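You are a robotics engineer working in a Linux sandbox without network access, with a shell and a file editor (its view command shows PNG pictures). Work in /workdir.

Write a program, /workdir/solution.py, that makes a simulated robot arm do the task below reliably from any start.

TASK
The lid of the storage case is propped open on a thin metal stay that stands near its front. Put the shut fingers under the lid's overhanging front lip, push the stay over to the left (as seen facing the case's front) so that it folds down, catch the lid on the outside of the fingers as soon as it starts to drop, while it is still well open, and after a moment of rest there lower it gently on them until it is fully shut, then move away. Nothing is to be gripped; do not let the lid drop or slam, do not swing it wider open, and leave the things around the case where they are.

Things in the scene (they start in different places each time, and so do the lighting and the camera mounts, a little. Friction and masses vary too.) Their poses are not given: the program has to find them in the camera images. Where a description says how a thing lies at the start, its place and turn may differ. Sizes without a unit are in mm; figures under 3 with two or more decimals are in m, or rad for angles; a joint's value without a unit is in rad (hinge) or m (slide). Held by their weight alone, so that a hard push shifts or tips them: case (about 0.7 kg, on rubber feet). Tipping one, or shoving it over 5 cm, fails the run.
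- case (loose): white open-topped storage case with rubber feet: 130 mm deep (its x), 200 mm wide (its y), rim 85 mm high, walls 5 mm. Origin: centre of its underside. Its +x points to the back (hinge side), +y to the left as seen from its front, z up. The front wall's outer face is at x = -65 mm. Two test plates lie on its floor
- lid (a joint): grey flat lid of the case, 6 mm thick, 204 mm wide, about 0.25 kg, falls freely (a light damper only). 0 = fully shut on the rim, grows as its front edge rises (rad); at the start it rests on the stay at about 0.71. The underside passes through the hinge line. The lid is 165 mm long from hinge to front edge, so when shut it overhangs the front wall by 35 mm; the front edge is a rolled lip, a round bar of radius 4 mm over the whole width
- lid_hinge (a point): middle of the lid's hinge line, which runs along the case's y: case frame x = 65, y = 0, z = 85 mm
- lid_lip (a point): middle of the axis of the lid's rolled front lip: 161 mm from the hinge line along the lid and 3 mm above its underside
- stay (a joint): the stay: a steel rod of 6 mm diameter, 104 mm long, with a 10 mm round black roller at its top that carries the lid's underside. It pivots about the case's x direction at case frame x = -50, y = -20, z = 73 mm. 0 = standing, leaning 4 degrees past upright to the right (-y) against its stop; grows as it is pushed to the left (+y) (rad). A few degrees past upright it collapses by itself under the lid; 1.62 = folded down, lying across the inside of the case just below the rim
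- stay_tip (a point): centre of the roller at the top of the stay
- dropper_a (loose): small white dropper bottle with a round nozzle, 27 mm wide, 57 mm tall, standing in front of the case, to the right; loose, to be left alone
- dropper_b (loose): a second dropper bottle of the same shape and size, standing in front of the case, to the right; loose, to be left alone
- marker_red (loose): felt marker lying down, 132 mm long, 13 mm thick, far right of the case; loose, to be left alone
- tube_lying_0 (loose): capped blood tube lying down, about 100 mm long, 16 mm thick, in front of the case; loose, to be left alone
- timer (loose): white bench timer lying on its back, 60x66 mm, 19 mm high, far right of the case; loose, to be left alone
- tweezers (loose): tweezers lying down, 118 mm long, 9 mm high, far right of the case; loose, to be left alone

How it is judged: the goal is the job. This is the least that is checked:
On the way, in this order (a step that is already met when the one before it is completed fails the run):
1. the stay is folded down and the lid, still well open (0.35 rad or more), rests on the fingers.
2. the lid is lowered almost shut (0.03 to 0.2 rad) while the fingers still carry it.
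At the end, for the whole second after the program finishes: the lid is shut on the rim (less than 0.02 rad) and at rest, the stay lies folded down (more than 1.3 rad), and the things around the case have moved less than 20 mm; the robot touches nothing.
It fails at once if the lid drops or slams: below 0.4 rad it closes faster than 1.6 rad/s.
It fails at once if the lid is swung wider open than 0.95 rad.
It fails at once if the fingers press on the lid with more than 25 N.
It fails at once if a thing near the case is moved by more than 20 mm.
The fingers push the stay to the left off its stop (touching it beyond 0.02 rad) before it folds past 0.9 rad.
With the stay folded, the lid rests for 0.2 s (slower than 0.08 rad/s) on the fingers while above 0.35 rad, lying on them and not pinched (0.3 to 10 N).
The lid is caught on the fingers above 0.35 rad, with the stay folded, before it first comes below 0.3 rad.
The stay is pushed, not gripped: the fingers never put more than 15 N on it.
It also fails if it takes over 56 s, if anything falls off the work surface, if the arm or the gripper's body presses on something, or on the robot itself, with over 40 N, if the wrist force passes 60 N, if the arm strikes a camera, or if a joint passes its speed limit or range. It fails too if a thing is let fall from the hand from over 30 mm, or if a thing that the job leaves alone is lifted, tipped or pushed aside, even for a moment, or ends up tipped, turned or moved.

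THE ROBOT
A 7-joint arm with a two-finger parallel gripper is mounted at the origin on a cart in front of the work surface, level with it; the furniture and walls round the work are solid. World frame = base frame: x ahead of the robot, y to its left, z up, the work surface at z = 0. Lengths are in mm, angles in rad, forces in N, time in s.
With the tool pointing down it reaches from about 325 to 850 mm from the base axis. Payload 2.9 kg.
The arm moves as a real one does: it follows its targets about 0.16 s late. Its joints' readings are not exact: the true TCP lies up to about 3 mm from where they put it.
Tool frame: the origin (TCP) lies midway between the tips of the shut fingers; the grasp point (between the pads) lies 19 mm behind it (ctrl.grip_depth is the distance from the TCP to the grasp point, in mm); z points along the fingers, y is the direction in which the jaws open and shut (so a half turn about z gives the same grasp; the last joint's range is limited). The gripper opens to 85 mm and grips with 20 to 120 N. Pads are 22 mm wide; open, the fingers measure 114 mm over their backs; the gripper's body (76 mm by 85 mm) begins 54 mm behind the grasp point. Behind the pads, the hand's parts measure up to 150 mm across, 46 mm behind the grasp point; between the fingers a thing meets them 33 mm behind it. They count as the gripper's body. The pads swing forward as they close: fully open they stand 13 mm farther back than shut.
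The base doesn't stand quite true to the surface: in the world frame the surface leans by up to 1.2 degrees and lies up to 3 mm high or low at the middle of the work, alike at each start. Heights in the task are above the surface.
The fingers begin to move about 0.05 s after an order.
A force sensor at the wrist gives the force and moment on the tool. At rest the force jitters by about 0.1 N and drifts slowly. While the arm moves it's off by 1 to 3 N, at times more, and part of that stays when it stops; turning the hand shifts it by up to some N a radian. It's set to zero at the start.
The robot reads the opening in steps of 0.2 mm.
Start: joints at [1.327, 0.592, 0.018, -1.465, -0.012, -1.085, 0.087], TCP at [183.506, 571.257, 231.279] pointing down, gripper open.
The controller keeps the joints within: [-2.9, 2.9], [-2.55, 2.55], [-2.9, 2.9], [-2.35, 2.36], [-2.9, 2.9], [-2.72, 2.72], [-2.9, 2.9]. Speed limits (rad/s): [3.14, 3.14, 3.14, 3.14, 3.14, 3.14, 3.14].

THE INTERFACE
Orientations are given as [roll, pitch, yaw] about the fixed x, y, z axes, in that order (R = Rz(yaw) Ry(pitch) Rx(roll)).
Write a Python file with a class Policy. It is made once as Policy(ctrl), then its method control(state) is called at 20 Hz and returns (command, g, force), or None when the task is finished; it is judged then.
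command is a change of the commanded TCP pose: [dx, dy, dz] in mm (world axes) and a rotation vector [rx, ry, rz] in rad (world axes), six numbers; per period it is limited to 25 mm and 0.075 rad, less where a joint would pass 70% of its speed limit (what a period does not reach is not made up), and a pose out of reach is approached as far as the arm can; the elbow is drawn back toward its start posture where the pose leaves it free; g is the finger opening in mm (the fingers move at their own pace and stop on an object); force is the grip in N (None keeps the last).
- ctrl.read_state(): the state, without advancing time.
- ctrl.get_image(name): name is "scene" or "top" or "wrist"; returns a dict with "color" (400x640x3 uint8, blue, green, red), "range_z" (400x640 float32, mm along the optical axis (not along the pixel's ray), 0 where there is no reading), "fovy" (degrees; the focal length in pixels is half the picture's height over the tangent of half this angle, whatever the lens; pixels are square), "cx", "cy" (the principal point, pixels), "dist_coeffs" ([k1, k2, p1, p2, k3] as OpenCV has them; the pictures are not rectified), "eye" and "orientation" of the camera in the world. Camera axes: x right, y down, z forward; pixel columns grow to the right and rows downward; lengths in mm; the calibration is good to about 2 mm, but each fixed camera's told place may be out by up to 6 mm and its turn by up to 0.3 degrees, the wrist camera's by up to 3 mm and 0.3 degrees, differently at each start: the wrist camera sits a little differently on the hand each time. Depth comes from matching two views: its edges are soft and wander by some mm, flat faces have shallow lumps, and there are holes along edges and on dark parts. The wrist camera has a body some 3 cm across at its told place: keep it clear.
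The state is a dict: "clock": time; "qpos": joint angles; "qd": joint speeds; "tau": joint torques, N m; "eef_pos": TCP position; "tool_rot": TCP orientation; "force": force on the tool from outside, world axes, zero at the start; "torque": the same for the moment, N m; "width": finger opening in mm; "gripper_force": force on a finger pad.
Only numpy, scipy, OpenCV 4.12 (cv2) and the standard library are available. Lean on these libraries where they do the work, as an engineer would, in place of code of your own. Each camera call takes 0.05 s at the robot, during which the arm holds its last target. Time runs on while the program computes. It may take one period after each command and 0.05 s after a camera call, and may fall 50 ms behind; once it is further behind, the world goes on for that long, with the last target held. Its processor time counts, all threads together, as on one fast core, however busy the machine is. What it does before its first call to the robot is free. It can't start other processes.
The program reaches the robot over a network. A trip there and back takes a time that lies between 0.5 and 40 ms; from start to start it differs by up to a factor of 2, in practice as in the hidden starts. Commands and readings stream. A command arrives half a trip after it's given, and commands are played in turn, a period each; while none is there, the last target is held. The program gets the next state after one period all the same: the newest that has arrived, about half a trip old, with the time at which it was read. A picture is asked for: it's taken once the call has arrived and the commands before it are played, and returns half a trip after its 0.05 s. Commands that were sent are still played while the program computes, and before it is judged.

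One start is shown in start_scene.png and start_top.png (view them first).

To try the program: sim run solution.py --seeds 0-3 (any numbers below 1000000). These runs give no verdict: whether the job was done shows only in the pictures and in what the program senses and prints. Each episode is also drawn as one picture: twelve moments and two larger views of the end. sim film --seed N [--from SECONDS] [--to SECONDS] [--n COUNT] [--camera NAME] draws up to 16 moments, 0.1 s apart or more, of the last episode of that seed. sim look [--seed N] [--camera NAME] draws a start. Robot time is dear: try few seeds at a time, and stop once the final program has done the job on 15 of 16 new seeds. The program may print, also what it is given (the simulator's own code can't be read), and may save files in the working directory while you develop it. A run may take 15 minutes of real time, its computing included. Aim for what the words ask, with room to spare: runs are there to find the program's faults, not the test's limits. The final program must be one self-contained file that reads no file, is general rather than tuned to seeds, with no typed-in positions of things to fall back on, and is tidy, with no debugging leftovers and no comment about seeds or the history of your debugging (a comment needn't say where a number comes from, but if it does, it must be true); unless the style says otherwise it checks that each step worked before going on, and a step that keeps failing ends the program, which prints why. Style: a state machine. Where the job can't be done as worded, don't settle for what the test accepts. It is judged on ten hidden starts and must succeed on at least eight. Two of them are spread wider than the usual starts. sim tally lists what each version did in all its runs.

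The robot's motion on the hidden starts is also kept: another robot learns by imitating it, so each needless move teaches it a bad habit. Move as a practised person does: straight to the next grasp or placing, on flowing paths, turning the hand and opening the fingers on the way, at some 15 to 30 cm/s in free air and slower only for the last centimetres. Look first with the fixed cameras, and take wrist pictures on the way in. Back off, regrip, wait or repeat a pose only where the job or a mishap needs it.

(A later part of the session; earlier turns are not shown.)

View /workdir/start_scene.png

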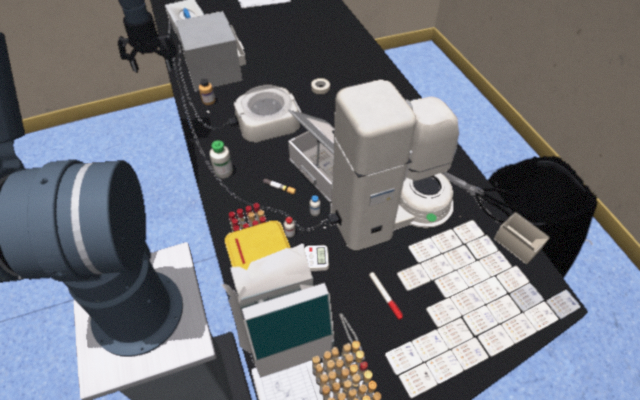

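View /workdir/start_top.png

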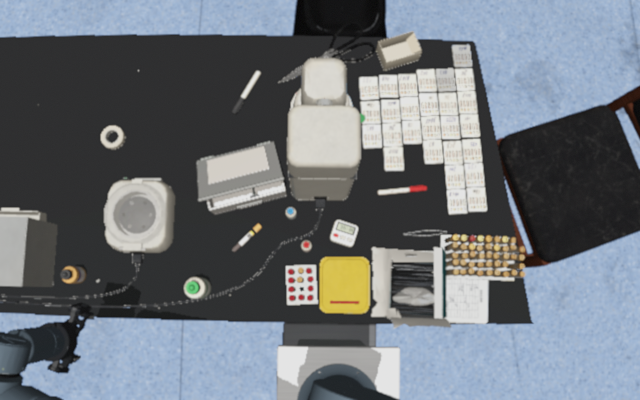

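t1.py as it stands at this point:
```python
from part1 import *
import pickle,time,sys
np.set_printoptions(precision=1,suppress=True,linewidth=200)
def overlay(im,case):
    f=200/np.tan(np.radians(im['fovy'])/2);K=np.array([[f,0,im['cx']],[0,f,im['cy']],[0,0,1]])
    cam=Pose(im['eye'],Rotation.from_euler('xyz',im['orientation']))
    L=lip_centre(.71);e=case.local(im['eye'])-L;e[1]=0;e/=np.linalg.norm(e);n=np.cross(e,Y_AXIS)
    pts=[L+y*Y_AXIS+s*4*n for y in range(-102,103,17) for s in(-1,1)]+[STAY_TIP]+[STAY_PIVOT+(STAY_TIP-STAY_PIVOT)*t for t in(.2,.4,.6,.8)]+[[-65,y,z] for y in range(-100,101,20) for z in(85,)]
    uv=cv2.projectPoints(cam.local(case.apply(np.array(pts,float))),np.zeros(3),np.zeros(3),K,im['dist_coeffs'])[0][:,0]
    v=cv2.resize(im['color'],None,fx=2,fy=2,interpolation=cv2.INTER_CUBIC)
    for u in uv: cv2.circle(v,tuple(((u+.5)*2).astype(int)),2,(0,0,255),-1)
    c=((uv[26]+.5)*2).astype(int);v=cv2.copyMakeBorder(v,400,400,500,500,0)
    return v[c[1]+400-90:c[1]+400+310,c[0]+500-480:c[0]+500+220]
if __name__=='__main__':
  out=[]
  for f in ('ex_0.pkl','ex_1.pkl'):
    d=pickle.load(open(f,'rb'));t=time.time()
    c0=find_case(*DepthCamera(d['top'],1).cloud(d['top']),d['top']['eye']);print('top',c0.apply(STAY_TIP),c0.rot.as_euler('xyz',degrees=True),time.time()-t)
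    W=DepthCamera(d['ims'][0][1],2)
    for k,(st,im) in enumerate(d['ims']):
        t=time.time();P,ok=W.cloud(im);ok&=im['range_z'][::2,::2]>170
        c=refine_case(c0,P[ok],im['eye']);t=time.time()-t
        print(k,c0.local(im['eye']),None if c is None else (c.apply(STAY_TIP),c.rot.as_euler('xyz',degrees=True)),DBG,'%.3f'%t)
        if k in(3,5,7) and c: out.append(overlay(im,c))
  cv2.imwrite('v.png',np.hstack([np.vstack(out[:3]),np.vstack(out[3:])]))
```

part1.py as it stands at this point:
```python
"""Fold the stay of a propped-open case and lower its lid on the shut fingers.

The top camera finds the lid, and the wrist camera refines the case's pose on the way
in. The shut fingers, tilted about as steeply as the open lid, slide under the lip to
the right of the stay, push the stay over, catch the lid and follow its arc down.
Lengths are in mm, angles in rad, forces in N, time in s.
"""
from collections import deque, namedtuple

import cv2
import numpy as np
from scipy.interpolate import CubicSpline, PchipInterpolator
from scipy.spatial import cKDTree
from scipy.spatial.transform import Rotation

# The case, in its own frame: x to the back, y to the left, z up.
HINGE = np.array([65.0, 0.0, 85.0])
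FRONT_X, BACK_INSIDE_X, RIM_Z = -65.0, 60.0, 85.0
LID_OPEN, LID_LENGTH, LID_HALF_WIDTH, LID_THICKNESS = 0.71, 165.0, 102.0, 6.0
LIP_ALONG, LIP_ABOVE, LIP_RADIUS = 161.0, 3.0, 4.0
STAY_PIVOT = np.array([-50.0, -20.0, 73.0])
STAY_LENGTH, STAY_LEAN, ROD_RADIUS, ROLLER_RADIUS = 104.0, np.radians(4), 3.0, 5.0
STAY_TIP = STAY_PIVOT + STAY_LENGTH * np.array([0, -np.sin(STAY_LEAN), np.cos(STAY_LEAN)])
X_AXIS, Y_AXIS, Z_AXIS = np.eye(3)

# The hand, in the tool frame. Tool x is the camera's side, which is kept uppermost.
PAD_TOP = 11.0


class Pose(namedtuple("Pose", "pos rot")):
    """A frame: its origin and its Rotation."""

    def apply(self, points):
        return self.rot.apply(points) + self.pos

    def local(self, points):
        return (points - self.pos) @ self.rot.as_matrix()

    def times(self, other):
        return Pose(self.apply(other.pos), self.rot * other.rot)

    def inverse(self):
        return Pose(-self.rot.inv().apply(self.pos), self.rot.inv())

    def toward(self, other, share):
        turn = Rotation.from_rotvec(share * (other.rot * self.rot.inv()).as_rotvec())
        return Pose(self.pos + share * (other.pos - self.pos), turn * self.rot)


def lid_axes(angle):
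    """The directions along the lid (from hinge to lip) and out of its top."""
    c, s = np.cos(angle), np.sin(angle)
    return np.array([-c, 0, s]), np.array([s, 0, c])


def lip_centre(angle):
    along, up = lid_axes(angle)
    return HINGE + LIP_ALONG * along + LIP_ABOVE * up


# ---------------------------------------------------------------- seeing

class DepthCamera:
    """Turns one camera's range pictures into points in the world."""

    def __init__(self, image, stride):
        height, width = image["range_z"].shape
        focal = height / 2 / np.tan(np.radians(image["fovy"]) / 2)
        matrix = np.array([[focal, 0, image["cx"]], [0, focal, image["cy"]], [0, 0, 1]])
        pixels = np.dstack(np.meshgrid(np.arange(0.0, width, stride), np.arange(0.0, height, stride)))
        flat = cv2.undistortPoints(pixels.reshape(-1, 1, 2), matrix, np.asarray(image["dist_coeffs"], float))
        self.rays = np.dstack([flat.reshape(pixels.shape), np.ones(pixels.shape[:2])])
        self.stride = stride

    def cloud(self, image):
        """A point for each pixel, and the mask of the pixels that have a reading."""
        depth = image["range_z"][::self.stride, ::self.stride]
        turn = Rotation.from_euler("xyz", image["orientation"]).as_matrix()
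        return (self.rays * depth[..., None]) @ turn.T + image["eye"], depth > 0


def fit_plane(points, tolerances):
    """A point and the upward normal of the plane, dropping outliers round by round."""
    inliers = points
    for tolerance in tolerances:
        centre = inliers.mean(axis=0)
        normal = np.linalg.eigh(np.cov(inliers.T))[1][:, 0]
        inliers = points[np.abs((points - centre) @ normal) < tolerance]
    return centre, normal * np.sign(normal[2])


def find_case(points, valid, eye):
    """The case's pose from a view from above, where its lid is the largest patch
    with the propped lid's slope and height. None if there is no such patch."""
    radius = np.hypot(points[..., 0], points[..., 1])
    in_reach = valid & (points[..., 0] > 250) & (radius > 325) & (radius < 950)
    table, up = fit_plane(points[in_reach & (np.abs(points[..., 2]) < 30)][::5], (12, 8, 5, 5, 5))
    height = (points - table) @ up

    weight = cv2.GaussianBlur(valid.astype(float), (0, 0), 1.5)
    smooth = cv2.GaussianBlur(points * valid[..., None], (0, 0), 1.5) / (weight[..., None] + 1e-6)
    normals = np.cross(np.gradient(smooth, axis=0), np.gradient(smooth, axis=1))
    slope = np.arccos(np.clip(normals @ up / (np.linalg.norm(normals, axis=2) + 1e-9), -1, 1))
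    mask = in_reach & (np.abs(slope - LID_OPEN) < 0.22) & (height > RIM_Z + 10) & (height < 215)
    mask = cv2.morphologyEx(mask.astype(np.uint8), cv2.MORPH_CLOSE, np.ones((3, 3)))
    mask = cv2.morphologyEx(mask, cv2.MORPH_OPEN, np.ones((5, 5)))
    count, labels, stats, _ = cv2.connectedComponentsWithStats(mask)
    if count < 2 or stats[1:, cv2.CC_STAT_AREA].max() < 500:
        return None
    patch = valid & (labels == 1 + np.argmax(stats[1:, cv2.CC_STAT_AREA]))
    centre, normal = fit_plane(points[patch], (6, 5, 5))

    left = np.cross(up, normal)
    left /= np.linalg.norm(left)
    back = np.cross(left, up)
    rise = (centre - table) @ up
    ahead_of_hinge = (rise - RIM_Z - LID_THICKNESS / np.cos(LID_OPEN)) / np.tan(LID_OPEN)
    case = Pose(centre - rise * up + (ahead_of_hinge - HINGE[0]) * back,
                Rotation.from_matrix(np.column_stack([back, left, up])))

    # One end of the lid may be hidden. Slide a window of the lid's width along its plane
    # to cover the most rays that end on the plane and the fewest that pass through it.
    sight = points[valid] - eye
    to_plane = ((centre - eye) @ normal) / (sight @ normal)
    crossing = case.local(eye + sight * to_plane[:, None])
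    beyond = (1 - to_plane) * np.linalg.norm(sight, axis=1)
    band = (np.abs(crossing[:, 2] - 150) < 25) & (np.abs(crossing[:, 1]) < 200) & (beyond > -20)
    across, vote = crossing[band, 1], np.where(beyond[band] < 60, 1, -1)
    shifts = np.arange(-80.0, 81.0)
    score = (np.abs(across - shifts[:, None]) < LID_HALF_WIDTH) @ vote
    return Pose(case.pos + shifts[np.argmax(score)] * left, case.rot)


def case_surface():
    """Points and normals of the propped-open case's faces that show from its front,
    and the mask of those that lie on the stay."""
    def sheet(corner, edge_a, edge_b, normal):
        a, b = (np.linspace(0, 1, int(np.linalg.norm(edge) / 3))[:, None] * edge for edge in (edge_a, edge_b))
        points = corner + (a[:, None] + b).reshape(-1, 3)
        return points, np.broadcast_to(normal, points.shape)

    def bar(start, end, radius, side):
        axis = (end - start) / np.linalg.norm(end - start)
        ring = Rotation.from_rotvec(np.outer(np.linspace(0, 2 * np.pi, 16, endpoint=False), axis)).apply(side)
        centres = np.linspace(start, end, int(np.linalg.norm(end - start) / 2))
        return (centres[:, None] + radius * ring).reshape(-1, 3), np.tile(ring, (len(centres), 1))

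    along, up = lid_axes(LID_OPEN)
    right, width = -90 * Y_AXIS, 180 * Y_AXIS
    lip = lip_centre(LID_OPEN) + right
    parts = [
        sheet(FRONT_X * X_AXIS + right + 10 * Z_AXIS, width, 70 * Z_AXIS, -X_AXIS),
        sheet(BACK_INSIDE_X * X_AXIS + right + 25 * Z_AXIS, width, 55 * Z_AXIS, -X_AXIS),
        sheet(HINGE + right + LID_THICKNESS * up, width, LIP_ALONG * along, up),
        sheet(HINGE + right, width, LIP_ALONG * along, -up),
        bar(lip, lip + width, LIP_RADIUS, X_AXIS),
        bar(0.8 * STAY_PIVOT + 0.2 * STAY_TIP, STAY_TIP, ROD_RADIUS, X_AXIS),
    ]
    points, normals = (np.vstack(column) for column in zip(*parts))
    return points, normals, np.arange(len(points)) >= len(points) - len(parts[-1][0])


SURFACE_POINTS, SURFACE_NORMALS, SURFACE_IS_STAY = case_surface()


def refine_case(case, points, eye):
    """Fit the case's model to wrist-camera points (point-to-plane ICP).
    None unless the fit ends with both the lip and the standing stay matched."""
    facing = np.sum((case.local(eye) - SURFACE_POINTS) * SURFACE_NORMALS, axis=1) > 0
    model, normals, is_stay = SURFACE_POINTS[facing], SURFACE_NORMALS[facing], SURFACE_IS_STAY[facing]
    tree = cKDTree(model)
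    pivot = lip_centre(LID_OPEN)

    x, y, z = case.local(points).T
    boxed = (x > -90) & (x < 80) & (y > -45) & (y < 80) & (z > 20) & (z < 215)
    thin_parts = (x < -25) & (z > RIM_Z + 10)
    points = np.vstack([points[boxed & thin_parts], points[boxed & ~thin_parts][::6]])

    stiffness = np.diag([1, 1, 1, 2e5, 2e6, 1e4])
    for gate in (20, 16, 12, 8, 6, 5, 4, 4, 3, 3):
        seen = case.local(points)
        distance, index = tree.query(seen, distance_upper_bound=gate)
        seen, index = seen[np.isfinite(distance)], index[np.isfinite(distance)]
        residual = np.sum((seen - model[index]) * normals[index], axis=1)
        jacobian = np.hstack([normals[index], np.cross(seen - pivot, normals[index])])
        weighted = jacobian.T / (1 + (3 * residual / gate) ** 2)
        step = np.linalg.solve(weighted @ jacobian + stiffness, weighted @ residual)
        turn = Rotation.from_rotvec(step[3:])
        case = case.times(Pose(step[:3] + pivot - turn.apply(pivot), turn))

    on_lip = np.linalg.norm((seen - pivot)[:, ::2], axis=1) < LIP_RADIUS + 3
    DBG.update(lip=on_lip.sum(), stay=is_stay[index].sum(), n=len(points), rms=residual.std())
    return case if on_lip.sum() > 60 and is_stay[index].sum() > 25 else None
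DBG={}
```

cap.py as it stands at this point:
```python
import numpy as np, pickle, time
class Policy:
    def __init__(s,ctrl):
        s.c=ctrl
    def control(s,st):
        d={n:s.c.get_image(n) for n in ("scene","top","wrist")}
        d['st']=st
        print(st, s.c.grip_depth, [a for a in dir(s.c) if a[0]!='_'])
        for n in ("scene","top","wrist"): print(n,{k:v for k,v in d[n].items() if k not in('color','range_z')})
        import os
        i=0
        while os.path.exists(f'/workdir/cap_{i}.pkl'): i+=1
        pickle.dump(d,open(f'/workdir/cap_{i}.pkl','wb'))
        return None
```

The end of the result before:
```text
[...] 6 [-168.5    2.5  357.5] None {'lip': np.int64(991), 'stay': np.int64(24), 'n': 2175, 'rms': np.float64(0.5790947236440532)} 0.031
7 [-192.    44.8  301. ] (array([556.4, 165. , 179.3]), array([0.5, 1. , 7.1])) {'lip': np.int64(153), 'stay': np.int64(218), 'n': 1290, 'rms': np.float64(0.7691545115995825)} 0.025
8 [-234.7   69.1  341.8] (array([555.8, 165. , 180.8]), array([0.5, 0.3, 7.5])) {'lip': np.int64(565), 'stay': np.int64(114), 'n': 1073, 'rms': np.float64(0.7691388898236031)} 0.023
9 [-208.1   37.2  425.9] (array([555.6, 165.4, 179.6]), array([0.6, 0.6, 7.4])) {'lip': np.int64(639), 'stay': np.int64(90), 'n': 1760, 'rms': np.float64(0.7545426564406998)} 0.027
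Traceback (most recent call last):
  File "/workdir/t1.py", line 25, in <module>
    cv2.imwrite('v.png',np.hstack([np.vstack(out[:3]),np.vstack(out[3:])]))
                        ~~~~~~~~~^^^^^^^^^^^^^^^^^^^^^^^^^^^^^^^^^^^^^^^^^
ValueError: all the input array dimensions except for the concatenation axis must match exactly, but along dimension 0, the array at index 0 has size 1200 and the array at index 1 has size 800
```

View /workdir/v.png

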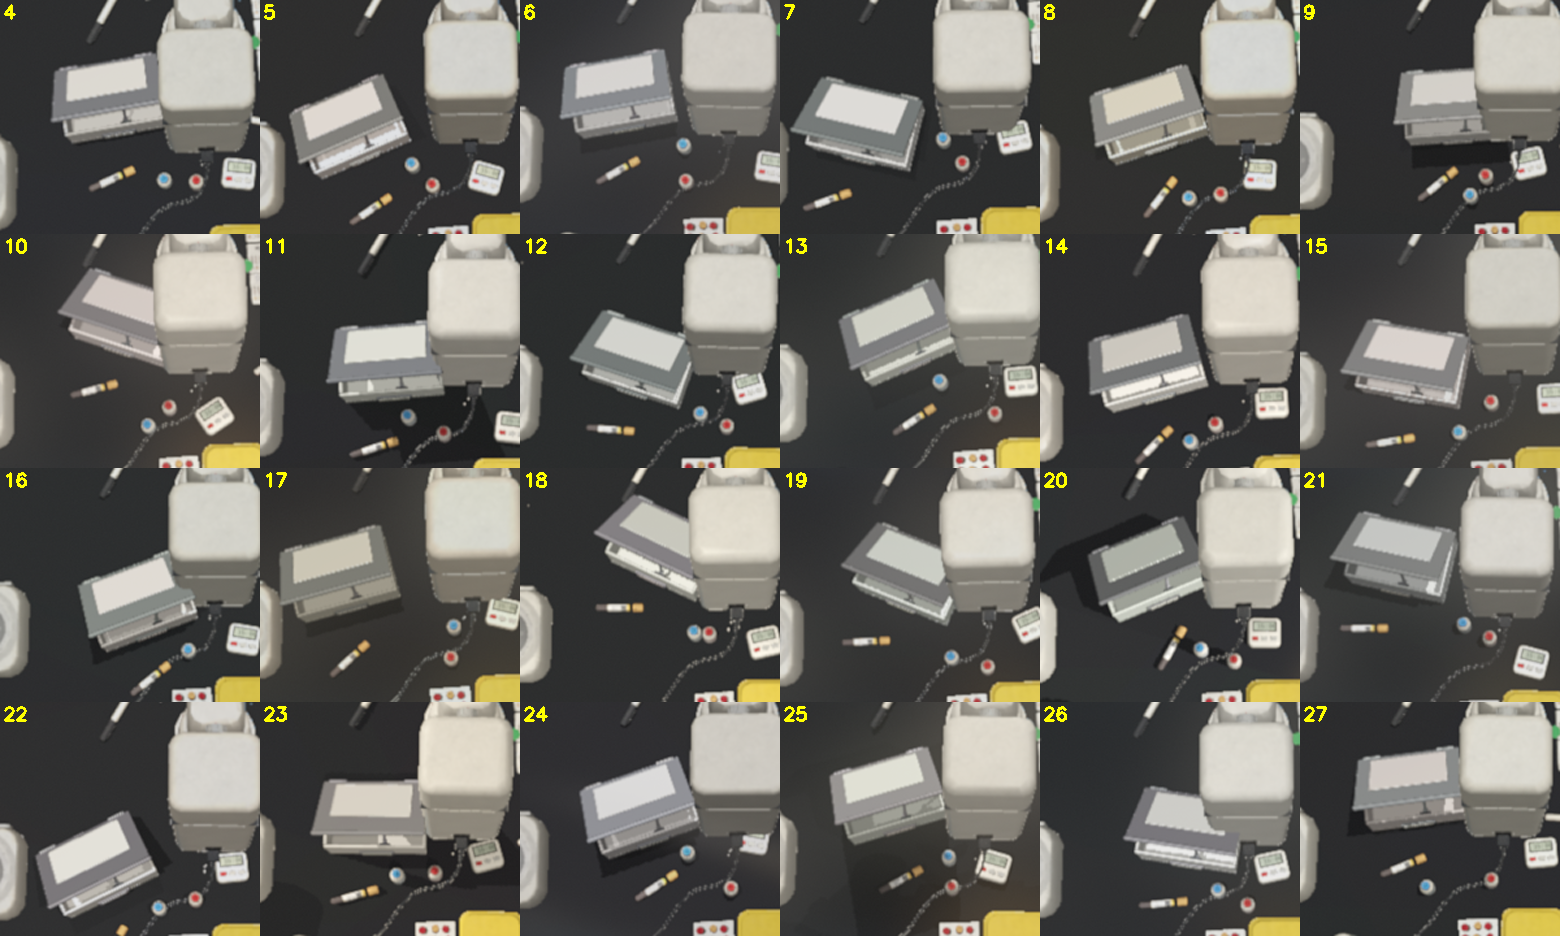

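```bash
cd /workdir; sed -i 's/k in(3,5,7) and c/k in(3,5,8) and c/' t1.py; OMP_NUM_THREADS=1 python3 t1.py >/dev/null
```

View /workdir/v.png

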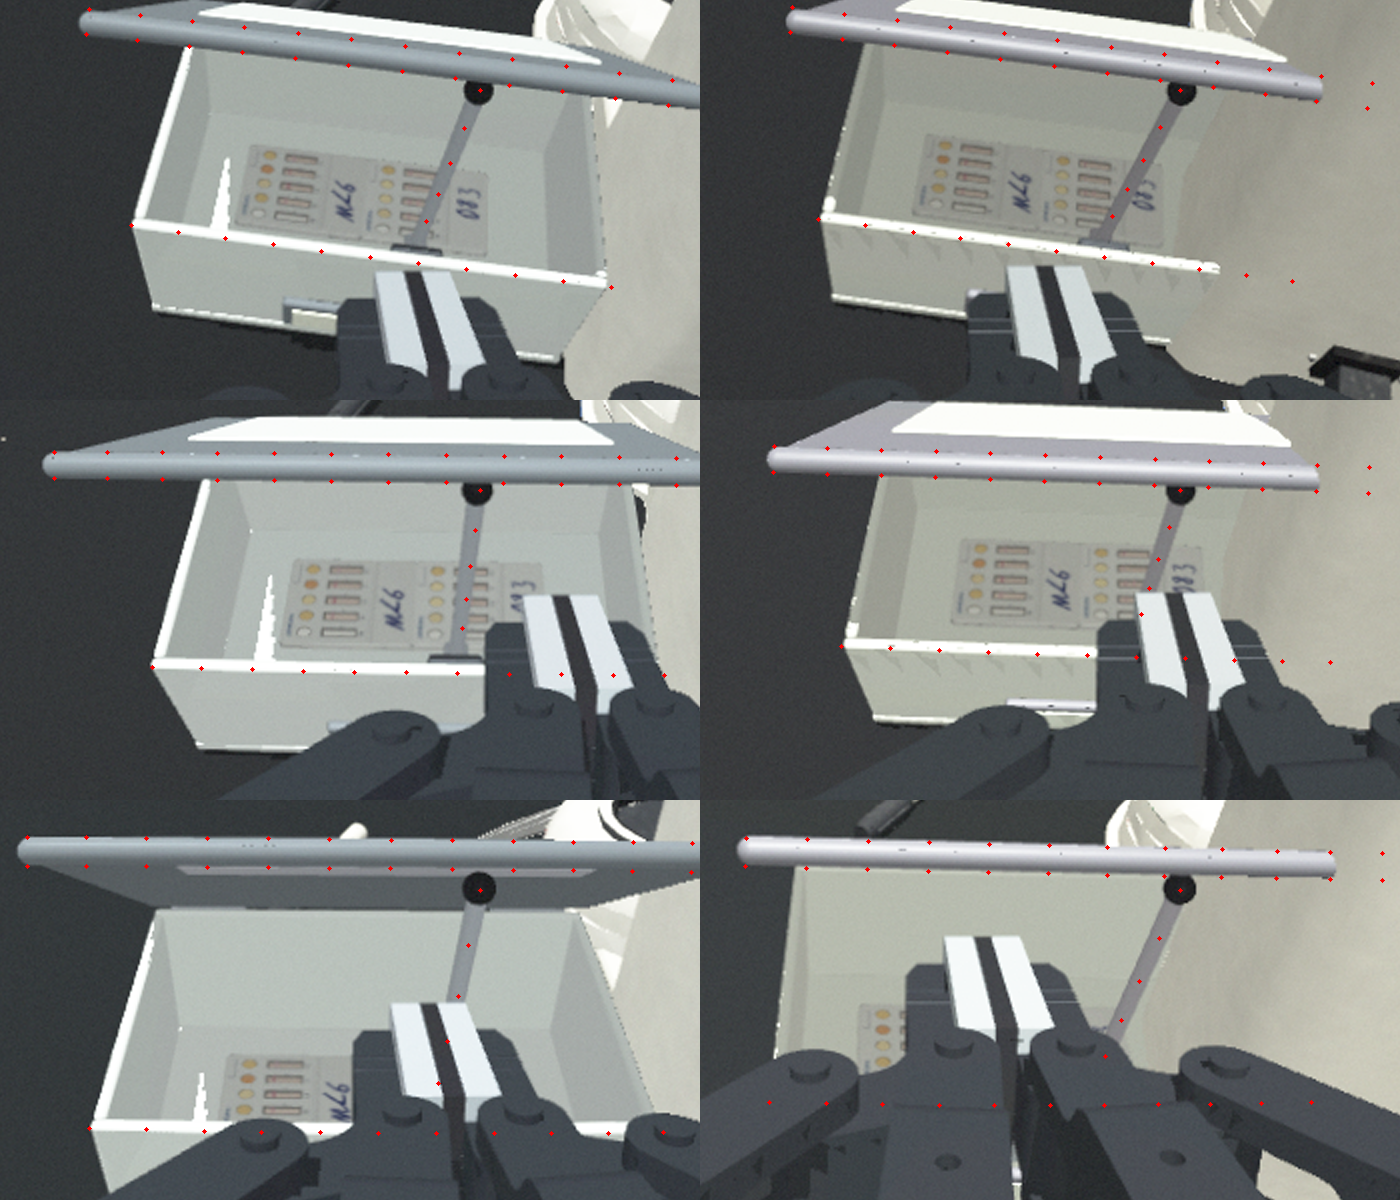

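```bash
cd /workdir; python3 - <<'E'
s=open('part1.py').read()
s=s.replace("from scipy.interpolate import CubicSpline, PchipInterpolator","from scipy.interpolate import CubicSpline")
s=s.replace("import Rotation\n","import Rotation, RotationSpline\n")
s=s.replace("""    DBG.update(lip=on_lip.sum(), stay=is_stay[index].sum(), n=len(points), rms=residual.std())
""","").replace("DBG={}\n","")
s=s.replace('''PAD_TOP = 11.0
''','''PAD_TOP, PADS_HALF_THICKNESS, FINGERS_HALF_THICKNESS = 11.0, 7.5, 14.5
HAND_SPHERES = np.array([  # x, y, z, radius
    [0, 0, -15, 15], [0, -18, -48, 16], [0, 18, -48, 16], [0, -36, -68, 18], [0, 36, -68, 18],
    [0, -48, -92, 20], [0, 48, -92, 20], [0, 0, -105, 46], [0, 0, -150, 46], [0, 0, -200, 50],
    [0, 0, -260, 55], [67, -15, -142, 26]], float)

# The arm. Its elbow runs out of travel when the wrist comes too near the shoulder.
SHOULDER, WRIST_IN_TOOL = np.array([0.0, 0.0, 371.0]), np.array([0.0, 0.0, -359.0])
EASY_WRIST_DISTANCE = 330.0

PERIOD = 0.05
ACCELERATION = 450.0
FORCE_LIMIT = 12.0
TILT_OPEN, TILT_SHUT = 0.73, 0.95  # of the fingers below level, with the lid open and shut
CATCH_GAP = 5.0                    # how far the lip falls before it lands on the pads
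PUSH_END_Y = -7.0                  # with the fingertips here the stay is well past upright
LOOK_DISTANCE, LAST_LOOK_DISTANCE = 95.0, 60.0
MAX_TRIES = 3
''')
s+='''

def pad_offset(points):
    """The shift that puts the shut pads, as the wrist camera sees them, where they are
    on the hand. It takes out the error of the camera's mount. All in the tool frame."""
    x, y, z = points.T
    pads = (z > -30) & (z < -12) & (np.abs(y) < 12) & (x > 0) & (x < 20)
    if pads.sum() < 50:
        return np.zeros(3)
    top = np.percentile(x[pads], 75)
    middle = np.percentile(y[pads & (x > top - 2)], [5, 95]).mean()
    return np.clip([PAD_TOP - top, -middle, 0], -4, 4)


def room_right_of_stay(points):
    """The y of the nearest thing to the right of the stay's top (case frame)."""
    x, y, z = points.T
    beside = (x > -75) & (x < -35) & (y < STAY_TIP[1] - 14) & (z > 135) & (z < 170)
    return np.sort(y[beside])[-20] if beside.sum() >= 40 else -np.inf


def lid_angle(points):
    """The lid's angle from points on its top (case frame), or None if it is not seen."""
    forward, y, rise = ((points - HINGE) * [-1, 1, 1]).T
    radius = np.hypot(forward, rise)
    on_lid = (radius > 70) & (radius < 125) & (y > -30) & (y < 85) & (forward > 0) & (rise > 0)
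    if on_lid.sum() < 100:
        return None
    return np.median(np.arctan2(rise, forward)[on_lid] - np.arcsin(LID_THICKNESS / radius[on_lid]))


def stay_angle(points):
    """The stay's angle from its stop (case frame points), or None if it is not seen."""
    x, y, z = (points - STAY_PIVOT).T
    radius = np.hypot(y, z)
    swept = (np.abs(x) < 5.5) & (radius > 30) & (radius < 95)
    angles = np.arange(-0.05, 1.7, 0.03)
    off_axis = radius[swept] * (np.arctan2(y, z)[swept] + STAY_LEAN - angles[:, None])
    votes = np.sum(np.abs(off_axis) < ROD_RADIUS + 1, axis=1)
    return angles[np.argmax(votes)] if votes.max() >= 25 else None


def obstacle_points(points, valid, case):
    """Everything but the case that stands near it, as columns of points (case frame)."""
    local = case.local(points)
    x, y, z = np.moveaxis(local, 2, 0)
    height = np.where(valid, z, 0).astype(np.float32)
    steady = cv2.morphologyEx(height, cv2.MORPH_GRADIENT, np.ones((3, 3))) < 45
    own = (x > FRONT_X - 20) & (x < 85) & (np.abs(y) < LID_HALF_WIDTH + 15) & (z < 220)
    near = (x > -330) & (x < 30) & (np.abs(y) < 250)
    tops = local[::2, ::2][(valid & steady & near & ~own & (z > 25))[::2, ::2]]
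    columns = np.vstack([tops - drop * Z_AXIS for drop in np.arange(0, 450, 20)])
    return columns[columns[:, 2] > 0]


# ---------------------------------------------------------------- planning

class Stroke:
    """The hand's waypoints in the case frame, each with its speed. The hand is swung by
    `swing` to come in from the left; the pads' upper side stays parallel to the lip."""

    def __init__(self, swing):
        self.swing = swing
        self.depth = 25 - 12 * np.sin(swing)
        self.entry_y = STAY_TIP[1] - ROD_RADIUS - 4 - FINGERS_HALF_THICKNESS - 8 * np.sin(swing)

    def pose(self, angle, tilt, gap, depth, y):
        """The pads `gap` below the lip of a lid at `angle`, their tips `depth` past it."""
        backward, up = lid_axes(tilt)
        pos = lip_centre(angle) - (LIP_RADIUS + gap + PAD_TOP) * up - depth * backward + y * Y_AXIS
        level = Rotation.from_matrix(np.column_stack([up, -Y_AXIS, -backward]))
        return Pose(pos, level * Rotation.from_euler("x", -self.swing))

    def drawn_back(self, angle, tilt, gap, y, distance):
        """As pose(), with the fingers drawn back along themselves by `distance`."""
        return self.pose(angle, tilt, gap, self.depth - distance * np.cos(self.swing),
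                         y + distance * np.sin(self.swing))

    def entry_shift(self, wall_y):
        """How much nearer to the stay the fingers must go in to keep off a wall."""
        right_side = self.entry_y - FINGERS_HALF_THICKNESS * np.cos(self.swing) + 7 * np.sin(self.swing)
        nearest = STAY_TIP[1] - ROLLER_RADIUS - 2 - PADS_HALF_THICKNESS
        return np.clip(wall_y + 5 - right_side, 0, nearest - self.entry_y)

    def reach_in(self):
        y = self.entry_y
        return [(self.drawn_back(LID_OPEN, TILT_OPEN + 0.2, 18, y, 95), 130),
                (self.drawn_back(LID_OPEN, TILT_OPEN + 0.06, 10, y, 45), 85),
                (self.drawn_back(LID_OPEN, TILT_OPEN, CATCH_GAP, y, 0), 40)]

    def push(self, y):
        return [(self.drawn_back(LID_OPEN, TILT_OPEN, CATCH_GAP, y, 0), 55)]

    def back_out(self, y):
        return [(self.drawn_back(LID_OPEN, TILT_OPEN + 0.06, 10, y, 55), 90)]

    def lower_and_leave(self, y):
        def carrying(angle):
            tilt = np.interp(angle, [0, LID_OPEN], [TILT_SHUT, TILT_OPEN])
            return self.drawn_back(angle, tilt, 0, y, 2)

        arc = [(carrying(angle), speed) for angle, speed in
               ((0.55, 85), (0.4, 90), (0.25, 80), (0.13, 50), (0.04, 22))]
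        away = [(self.drawn_back(0, TILT_SHUT + lift, gap, y, distance), speed) for lift, gap, distance, speed in
                ((0, 3, 4, 22), (0, 8, 14, 50), (0.03, 12, 45, 150), (0.15, 14, 110, 180))]
        return arc + away


def choose_stroke(case, obstacles):
    """The stroke that best keeps the hand clear of things and the elbow off its limit."""
    tree = cKDTree(obstacles, balanced_tree=False)

    def cost(stroke):
        poses = [pose for pose, _ in stroke.reach_in() + stroke.lower_and_leave(PUSH_END_Y)]
        wrists = case.apply([pose.apply(WRIST_IN_TOOL) for pose in poses])
        cramp = max(0, EASY_WRIST_DISTANCE - np.linalg.norm(wrists - SHOULDER, axis=1).min())
        centres = np.array([pose.apply(HAND_SPHERES[:, :3]) for pose in poses])
        clearance = tree.query(centres, distance_upper_bound=90)[0].min(axis=0) - HAND_SPHERES[:, 3]
        crowding = np.maximum(0, 25 - clearance)
        return (stroke.swing / 0.25) ** 2 + (cramp / 12) ** 2 + np.sum((crowding / 7) ** 2)

    return min((Stroke(swing) for swing in np.radians(np.arange(0, 41, 5))), key=cost)


def timed_path(start, waypoints):
    """One pose per period on a smooth curve, from rest at `start` through the
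    (pose, speed) waypoints to rest at the last. `start` is itself a (pose, speed)."""
    poses, speeds = zip(start, *waypoints)
    positions = np.array([pose.pos for pose in poses])
    knots = np.r_[0, np.cumsum(np.linalg.norm(np.diff(positions, axis=0), axis=1) + 1e-3)]
    along = np.linspace(0, knots[-1], 400)
    speed = np.minimum(np.sqrt(np.interp(along, knots, np.square(speeds))),
                       np.sqrt(2 * ACCELERATION * np.minimum(along, along[::-1])))
    times = np.r_[0, np.cumsum(2 * np.diff(along) / (speed[1:] + speed[:-1]))]
    samples = np.interp(np.arange(PERIOD, times[-1] + PERIOD, PERIOD), times, along)
    turns = RotationSpline(knots, Rotation.concatenate([pose.rot for pose in poses]))(samples)
    places = CubicSpline(knots, positions, bc_type="natural")(samples)
    return deque(Pose(place, turn) for place, turn in zip(places, turns))


# ---------------------------------------------------------------- acting

class Tracker:
    """Turns wanted poses into commands. The arm trails its targets, so it is trimmed
    only by its distance from the stretch of path that it was last given."""

    def __init__(self, pose):
        self.sent = pose
        self.recent = deque([pose] * 9, maxlen=9)
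        self.trim = np.zeros(6)
        self.error = 0.0

    def command(self, wanted, actual):
        trail = np.array([pose.pos for pose in self.recent])
        legs = np.diff(trail, axis=0)
        shares = np.clip(np.sum((actual.pos - trail[:-1]) * legs, axis=1) / (np.sum(legs ** 2, axis=1) + 1e-9), 0, 1)
        i = np.argmin(np.linalg.norm(trail[:-1] + shares[:, None] * legs - actual.pos, axis=1))
        nearest = self.recent[i].toward(self.recent[i + 1], shares[i])
        miss = np.r_[nearest.pos - actual.pos, (nearest.rot * actual.rot.inv()).as_rotvec()]
        self.error = np.linalg.norm(miss[:3])
        if np.linalg.norm(legs[-1]) < 200 * PERIOD:
            self.trim += miss * np.repeat([0.12, 0.04], 3)
        self.recent.append(wanted)

        target = Pose(wanted.pos + self.trim[:3], Rotation.from_rotvec(self.trim[3:]) * wanted.rot)
        move, turn = target.pos - self.sent.pos, (target.rot * self.sent.rot.inv()).as_rotvec()
        share = 1 / max(1, np.linalg.norm(move) / 24, np.linalg.norm(turn) / 0.072)
        self.sent = self.sent.toward(target, share)
        return share * np.r_[move, turn]


class Failure(Exception):
    """A step that cannot be made to work; the text says why."""


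class Policy:
    """The state machine: locate, approach, insert, push, rest, lower (and back_out, to
    try again). Each state yields its commands and returns the next state, or None."""

    def __init__(self, ctrl):
        self.ctrl = ctrl
        self.tries = 0
        self.push_y = PUSH_END_Y
        self.commands = self.run()

    def control(self, state):
        self.tool = Pose(np.asarray(state["eef_pos"], float), Rotation.from_euler("xyz", state["tool_rot"]))
        self.force = np.linalg.norm(state["force"])
        command = next(self.commands, None)
        return None if command is None else (command, 0.0, 40.0)

    def run(self):
        state = self.locate
        try:
            while state is not None:
                state = yield from state()
        except Failure as why:
            print(f"Stopped in state '{state.__name__}': {why}.")

    # States

    def locate(self):
        """Find the case with the top camera and choose how to hold the hand."""
        self.tracker = Tracker(self.tool)
        image = self.ctrl.get_image("wrist")
        self.wrist_camera = DepthCamera(image, stride=2)
        self.tool_in_camera = camera_pose(image).inverse().times(self.tool)
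        for _ in range(MAX_TRIES):
            image = self.ctrl.get_image("top")
            points, valid = DepthCamera(image, stride=1).cloud(image)
            self.case = find_case(points, valid, image["eye"])
            if self.case is not None:
                self.stroke = choose_stroke(self.case, obstacle_points(points, valid, self.case))
                self.frame = self.frame_goal = self.case
                self.wanted = self.case.inverse().times(self.tool)
                return self.approach
            yield np.zeros(6)
        raise Failure("the top camera shows no propped-open lid")

    def approach(self):
        """Head for the gap under the lip, and measure the case on the way in."""
        self.path = timed_path((self.wanted, 330), self.stroke.reach_in())
        for distance in np.linspace(LOOK_DISTANCE, LAST_LOOK_DISTANCE, MAX_TRIES + 1):
            while np.linalg.norm(self.wanted.pos - self.path[-1].pos) > distance:
                yield self.step(self.path.popleft())
            points, eye = self.wrist_view()
            yield self.step(self.path.popleft())
            case = refine_case(self.case, points, eye)
            if case is not None:
                shift = self.stroke.entry_shift(room_right_of_stay(case.local(points)))
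                self.case = case
                self.frame_goal = Pose(case.apply(shift * Y_AXIS), case.rot)
                self.entry_shift = shift
                return self.insert
        raise Failure("the wrist camera does not find the lip and the standing stay")

    def insert(self):
        """Slide the fingers in under the lip, to the right of the stay."""
        yield from self.follow(self.path)
        for _ in range(40):
            if self.tracker.error < 3:
                return self.push
            yield self.step(self.wanted)
        raise Failure("the arm cannot put the fingers under the lip")

    def push(self):
        """Push the stay left until it folds; the lid lands on the pads."""
        yield from self.follow(timed_path((self.wanted, 55), self.stroke.push(self.push_y - self.entry_shift)))
        return self.rest

    def rest(self):
        """Hold still, and check that the stay is down and the lid is on the fingers."""
        yield from self.hold(0.45)
        points = self.case.local(self.wrist_view()[0])
        stay, lid = stay_angle(points), lid_angle(points)
        if lid is None or lid < 0.35:
            raise Failure("the lid is not on the fingers")
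        if stay is None or stay > 1.3:
            yield from self.hold(0.2)
            return self.lower
        self.tries += 1
        if self.tries >= MAX_TRIES:
            raise Failure("the stay does not fold")
        if stay < 0.1:
            return self.back_out
        self.push_y += 20
        return self.push

    def back_out(self):
        """The fingers missed the stay: draw them out to go in again."""
        yield from self.follow(timed_path((self.wanted, 60), self.stroke.back_out(self.wanted.pos[1])))
        return self.approach

    def lower(self):
        """Carry the lip down its arc, set the lid on the rim and draw the hand away."""
        yield from self.follow(timed_path((self.wanted, 50), self.stroke.lower_and_leave(self.wanted.pos[1])))
        yield from self.hold(0.15)
        lid = lid_angle(self.case.local(self.wrist_view()[0]))
        if lid is None or lid > 0.04:
            raise Failure("the lid is not seen to be shut")
        print("The lid is shut.")

    # What the states are made of

    def step(self, pose):
        """The command for a pose in the case frame, which eases over to its latest estimate."""
        if self.force > FORCE_LIMIT:
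            raise Failure(f"the hand is pressing on something with {self.force:.0f} N")
        self.wanted = pose
        self.frame = self.frame.toward(self.frame_goal, 0.25)
        return self.tracker.command(self.frame.times(pose), self.tool)

    def follow(self, path):
        while path:
            yield self.step(path.popleft())

    def hold(self, seconds):
        for _ in range(round(seconds / PERIOD)):
            yield self.step(self.wanted)

    def wrist_view(self):
        """What the wrist camera sees beyond the hand, as world points, and its place."""
        image = self.ctrl.get_image("wrist")
        points, valid = self.wrist_camera.cloud(image)
        tool = camera_pose(image).times(self.tool_in_camera)
        points = tool.local(points[valid])
        points += pad_offset(points)
        x, y, z = points.T
        hand = (np.abs(x) < 24) & (z < 8) & (np.abs(y) < 18 - 0.8 * z) | (z < -55)
        return tool.apply(points[~hand]), image["eye"]
'''
s=s.replace('''class DepthCamera:''','''def camera_pose(image):
    return Pose(np.asarray(image["eye"], float), Rotation.from_euler("xyz", image["orientation"]))


class DepthCamera:''')
s=s.replace('''        turn = Rotation.from_euler("xyz", image["orientation"]).as_matrix()
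        return (self.rays * depth[..., None]) @ turn.T + image["eye"], depth > 0
''','''        points = camera_pose(image).apply((self.rays * depth[..., None]).reshape(-1, 3))
        return points.reshape(self.rays.shape), depth > 0
''')
s=s.replace("return self.rot.apply(points) + self.pos","return points @ self.rot.as_matrix().T + self.pos")
open('solution.py','w').write(s)
E
cat > arm.py <<'E'
from solution import *
import pickle,time
np.set_printoptions(precision=2,suppress=True,linewidth=200)
q0=np.array([1.327,0.592,0.018,-1.465,-0.012,-1.085,0.087]);SG=[1,1,1,-1,1,-1,1]
OFF={0:[0,0,371.25],1:[0,126.59,0],3:[0,-99.33,475.52],5:[0,-74.02,373.65]}
def rot(a,t):
    c,s=np.cos(t),np.sin(t)
    return np.array([[c,-s,0],[s,c,0],[0,0,1]]) if a=='z' else np.array([[c,0,s],[0,1,0],[-s,0,c]])
def fk(q):
    R=np.eye(3);p=np.zeros(3);ax=[];ps=[]
    for i,a in enumerate('zyzyzyz'):
        if i in OFF:p=p+R@OFF[i]
        ax.append(SG[i]*R[:,'xyz'.index(a)]);ps.append(p);R=R@rot(a,SG[i]*q[i])
    p=p+R@[0,0,359.09];ax=np.array(ax)
    return p,R@rot('z',np.pi),np.vstack([np.cross(ax,p-np.array(ps)).T/1000,ax.T]),ps
def simulate(poses,k=0.06):
    q=q0.copy();Q=[]
    for P in poses:
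        for it in range(2):
            p,R,J,_=fk(q);e=np.r_[(P.pos-p)/1000,(P.rot*Rotation.from_matrix(R).inv()).as_rotvec()]
            Ji=J.T@np.linalg.inv(J@J.T+1e-5*np.eye(6));q=q+Ji@e+(np.eye(7)-Ji@J)@(q0-q)*k/2
        Q.append(q)
    return np.array(Q)
if __name__=='__main__':
    d=pickle.load(open('ex_0.pkl','rb'))
    poses=[Pose(p,Rotation.from_rotvec(r)) for _,p,r in d['log']];QQ=np.array([s['qpos'] for s,_,_ in d['log']])
    for k in (0.0,.02,.05,.1,.3,1): Q=simulate(poses,k);print(k,abs(Q[:-4]-QQ[4:]).mean(0))
    for i in range(4):
        im=pickle.load(open(f'cap_{i}.pkl','rb'))['top'];t=time.time();P,ok=DepthCamera(im,1).cloud(im);c=find_case(P,ok,im['eye']);t1=time.time()
        ob=obstacle_points(P,ok,c);s=choose_stroke(c,ob);print(c.pos,c.rot.as_euler('xyz',degrees=True),np.degrees(s.swing),len(ob),t1-t,time.time()-t1)
        if i==0: W=c.apply(ob);W=W[(W[:,2]>210)&(W[:,1]<140)];W=np.vstack([W-[0,0,z] for z in (0,200)])
    p,R,_,_=fk(q0);start=Pose(p,Rotation.from_matrix(R))
    for x in (490,530,590,670):
      for y in (185,250,330):
        for yaw in (-35,0,20,38):
            c=Pose(np.array([x,y,3.]),Rotation.from_euler('z',yaw,degrees=True));s=choose_stroke(c,c.local(W))
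            a=timed_path((c.inverse().times(start),330),s.reach_in());b=timed_path((a[-1],55),s.push(PUSH_END_Y));l=timed_path((b[-1],50),s.lower_and_leave(PUSH_END_Y))
            path=list(a)+list(b)+[b[-1]]*14+list(l);Q=simulate([c.times(p) for p in path])
            cen=np.array([p.apply(HAND_SPHERES[:,:3]) for p in path]);cl=(cKDTree(W).query(c.apply(cen))[0]-HAND_SPHERES[:,3])
            lipd=(cKDTree(SURFACE_POINTS).query(cen[:len(a)-14])[0]-HAND_SPHERES[:,3]).min()
            wd=np.array([np.linalg.norm(c.times(p).apply(WRIST_IN_TOOL)-SHOULDER) for p in path])
            print(x,y,yaw,'sw %.0f'%np.degrees(s.swing),len(a),len(b),len(l),'wd %.0f@%d q4 %.2f@%d qd %.2f'%(wd.min(),wd.argmin(),Q[:,3].min(),Q[:,3].argmin(),abs(np.diff(Q,axis=0)).max()*20),'clear %.0f %.0f case %.0f zmin %.0f'%(cl[:,0].min(),cl[:,1:].min(),lipd,min(p.pos[2] for p in list(a)[:-25])))
E
OMP_NUM_THREADS=1 python3 arm.py
```

```text
0.0 [0.05 0.11 0.08 0.03 0.19 0.04 0.28]
0.02 [0.04 0.05 0.05 0.01 0.06 0.03 0.11]
0.05 [0.05 0.07 0.06 0.01 0.09 0.03 0.16]
0.1 [0.05 0.07 0.06 0.02 0.11 0.03 0.17]
0.3 [0.05 0.07 0.06 0.02 0.12 0.03 0.19]
1 [0.05 0.07 0.06 0.02 0.13 0.03 0.19]
[634.32 294.44   3.94] [ 0.67  0.16 32.24] 20.0 31437 0.22802138328552246 0.05805802345275879
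[636.03 233.19   4.77] [ 0.24  0.56 -1.02] 5.0 29051 0.16943764686584473 0.05353546142578125
[600.5  196.19   5.34] [0.08 0.58 5.78] 25.0 26160 0.16586780548095703 0.04510331153869629
[607.76 201.23   1.63] [  0.27   0.4  -17.75] 0.0 16057 0.1653738021850586 0.04502081871032715
490 185 -35 sw 0 68 18 66 wd 386@67 q4 -1.97@51 qd 1.61 clear 126 145 case 16 zmin 222
490 185 0 sw 25 71 19 65 wd 345@70 q4 -2.11@53 qd 1.16 clear 100 121 case 18 zmin 222
490 185 20 sw 40 73 20 65 wd 321@65 q4 -2.19@52 qd 1.07 clear 79 103 case 14 zmin 214
490 185 38 sw 0 82 18 66 wd 237@165 q4 -2.25@164 qd 1.67 clear 50 53 case 15 zmin 221
490 250 -35 sw 0 63 18 66 wd 442@62 q4 -1.83@48 qd 1.87 clear 165 182 case 16 zmin 222
490 250 0 sw 15 67 19 66 wd 344@66 q4 -2.11@48 qd 1.23 clear 127 139 case 19 zmin 224
490 250 20 sw 30 69 20 65 wd 323@58 q4 -2.18@48 qd 1.09 clear 102 114 case 17 zmin 220
490 250 38 sw 40 71 20 65 wd 281@55 q4 -2.30@45 qd 1.07 clear 80 90 case 14 zmin 214
490 330 -35 sw 0 57 18 66 wd 515@56 q4 -1.64@49 qd 2.27 clear 227 239 case 17 zmin 223
490 330 0 sw 0 63 18 66 wd 327@48 q4 -2.14@42 qd 1.26 clear 182 174 case 16 zmin 223
490 330 20 sw 20 65 19 65 wd 342@51 q4 -2.13@43 qd 1.11 clear 159 152 case 16 zmin 220
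490 330 38 sw 35 66 20 65 wd 327@50 q4 -2.18@42 qd 1.07 clear 140 132 case 15 zmin 216
530 185 -35 sw 0 70 18 66 wd 408@69 q4 -1.91@51 qd 1.43 clear 94 112 case 15 zmin 220
530 185 0 sw 20 74 19 65 wd 342@65 q4 -2.12@54 qd 0.97 clear 61 82 case 16 zmin 220
530 185 20 sw 35 75 20 65 wd 318@61 q4 -2.19@53 qd 0.89 clear 39 63 case 16 zmin 218
530 185 38 sw 0 83 18 66 wd 276@167 q4 -2.16@64 qd 1.53 clear 12 14 case 17 zmin 223
530 250 -35 sw 0 65 18 66 wd 462@64 q4 -1.78@49 qd 1.66 clear 140 153 case 16 zmin 221
530 250 0 sw 10 70 19 66 wd 338@57 q4 -2.12@49 qd 1.00 clear 98 103 case 16 zmin 222
530 250 20 sw 25 72 19 65 wd 321@57 q4 -2.18@50 qd 0.86 clear 74 77 case 16 zmin 219
530 250 38 sw 40 73 20 65 wd 303@55 q4 -2.24@46 qd 1.00 clear 54 56 case 14 zmin 214
530 330 -35 sw 0 59 18 66 wd 532@58 q4 -1.61@14 qd 1.98 clear 209 217 case 18 zmin 225
530 330 0 sw 0 65 18 66 wd 348@49 q4 -2.09@44 qd 1.03 clear 163 145 case 17 zmin 223
530 330 20 sw 15 67 19 66 wd 340@52 q4 -2.13@46 qd 0.82 clear 141 118 case 18 zmin 223
530 330 38 sw 30 69 20 65 wd 328@51 q4 -2.17@45 qd 0.93 clear 126 100 case 15 zmin 217
590 185 -35 sw 0 73 18 66 wd 446@70 q4 -1.82@54 qd 1.18 clear 55 66 case 15 zmin 220
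590 185 0 sw 15 77 19 66 wd 357@63 q4 -2.08@57 qd 0.74 clear 12 23 case 17 zmin 222
590 185 20 sw 35 78 20 65 wd 359@62 q4 -2.09@55 qd 0.79 clear -7 6 case 15 zmin 217
590 185 38 sw 40 81 20 65 wd 299@61 q4 -2.25@49 qd 1.06 clear -14 -13 case 13 zmin 212
590 250 -35 sw 0 68 18 66 wd 496@67 q4 -1.69@51 qd 1.37 clear 115 120 case 17 zmin 223
590 250 0 sw 0 74 18 66 wd 330@57 q4 -2.16@55 qd 0.82 clear 68 46 case 16 zmin 222
590 250 20 sw 20 75 19 65 wd 342@59 q4 -2.13@55 qd 0.84 clear 49 24 case 18 zmin 223
590 250 38 sw 40 76 20 65 wd 342@57 q4 -2.14@47 qd 0.90 clear 37 13 case 14 zmin 214
590 330 -35 sw 0 64 18 66 wd 561@63 q4 -1.56@13 qd 1.63 clear 192 192 case 15 zmin 220
590 330 0 sw 0 69 18 66 wd 384@52 q4 -2.00@48 qd 0.75 clear 146 108 case 15 zmin 220
590 330 20 sw 0 73 18 66 wd 342@55 q4 -2.24@57 qd 0.94 clear 111 59 case 15 zmin 220
590 330 38 sw 5 75 18 66 wd 348@159 q4 -2.37@57 qd 1.90 clear 81 26 case 18 zmin 225
670 185 -35 sw 0 77 18 66 wd 503@64 q4 -1.68@58 qd 0.91 clear 40 32 case 17 zmin 223
670 185 0 sw 40 79 20 65 wd 547@78 q4 -1.61@64 qd 0.76 clear 3 7 case 14 zmin 214
670 185 20 sw 40 82 20 65 wd 441@65 q4 -1.88@58 qd 0.68 clear -14 -19 case 14 zmin 213
670 185 38 sw 40 85 20 65 wd 362@174 q4 -2.09@50 qd 0.86 clear -14 -41 case 14 zmin 213
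670 250 -35 sw 0 73 18 66 wd 548@63 q4 -1.57@15 qd 1.05 clear 104 96 case 18 zmin 224
670 250 0 sw 10 77 19 66 wd 435@61 q4 -1.88@57 qd 0.68 clear 59 24 case 19 zmin 225
670 250 20 sw 35 78 20 65 wd 461@62 q4 -1.83@56 qd 0.68 clear 42 24 case 16 zmin 218
670 250 38 sw 40 81 20 65 wd 402@60 q4 -1.99@48 qd 0.78 clear 33 -2 case 13 zmin 213
670 330 -35 sw 0 69 18 66 wd 608@68 q4 -1.51@11 qd 1.24 clear 182 175 case 18 zmin 224
670 330 0 sw 0 74 18 66 wd 440@56 q4 -1.86@53 qd 0.67 clear 137 88 case 16 zmin 221
670 330 20 sw 0 78 18 66 wd 411@60 q4 -2.08@62 qd 0.85 clear 97 35 case 15 zmin 220
670 330 38 sw 10 80 19 66 wd 414@166 q4 -2.12@63 qd 0.85 clear 80 21 case 17 zmin 222
```

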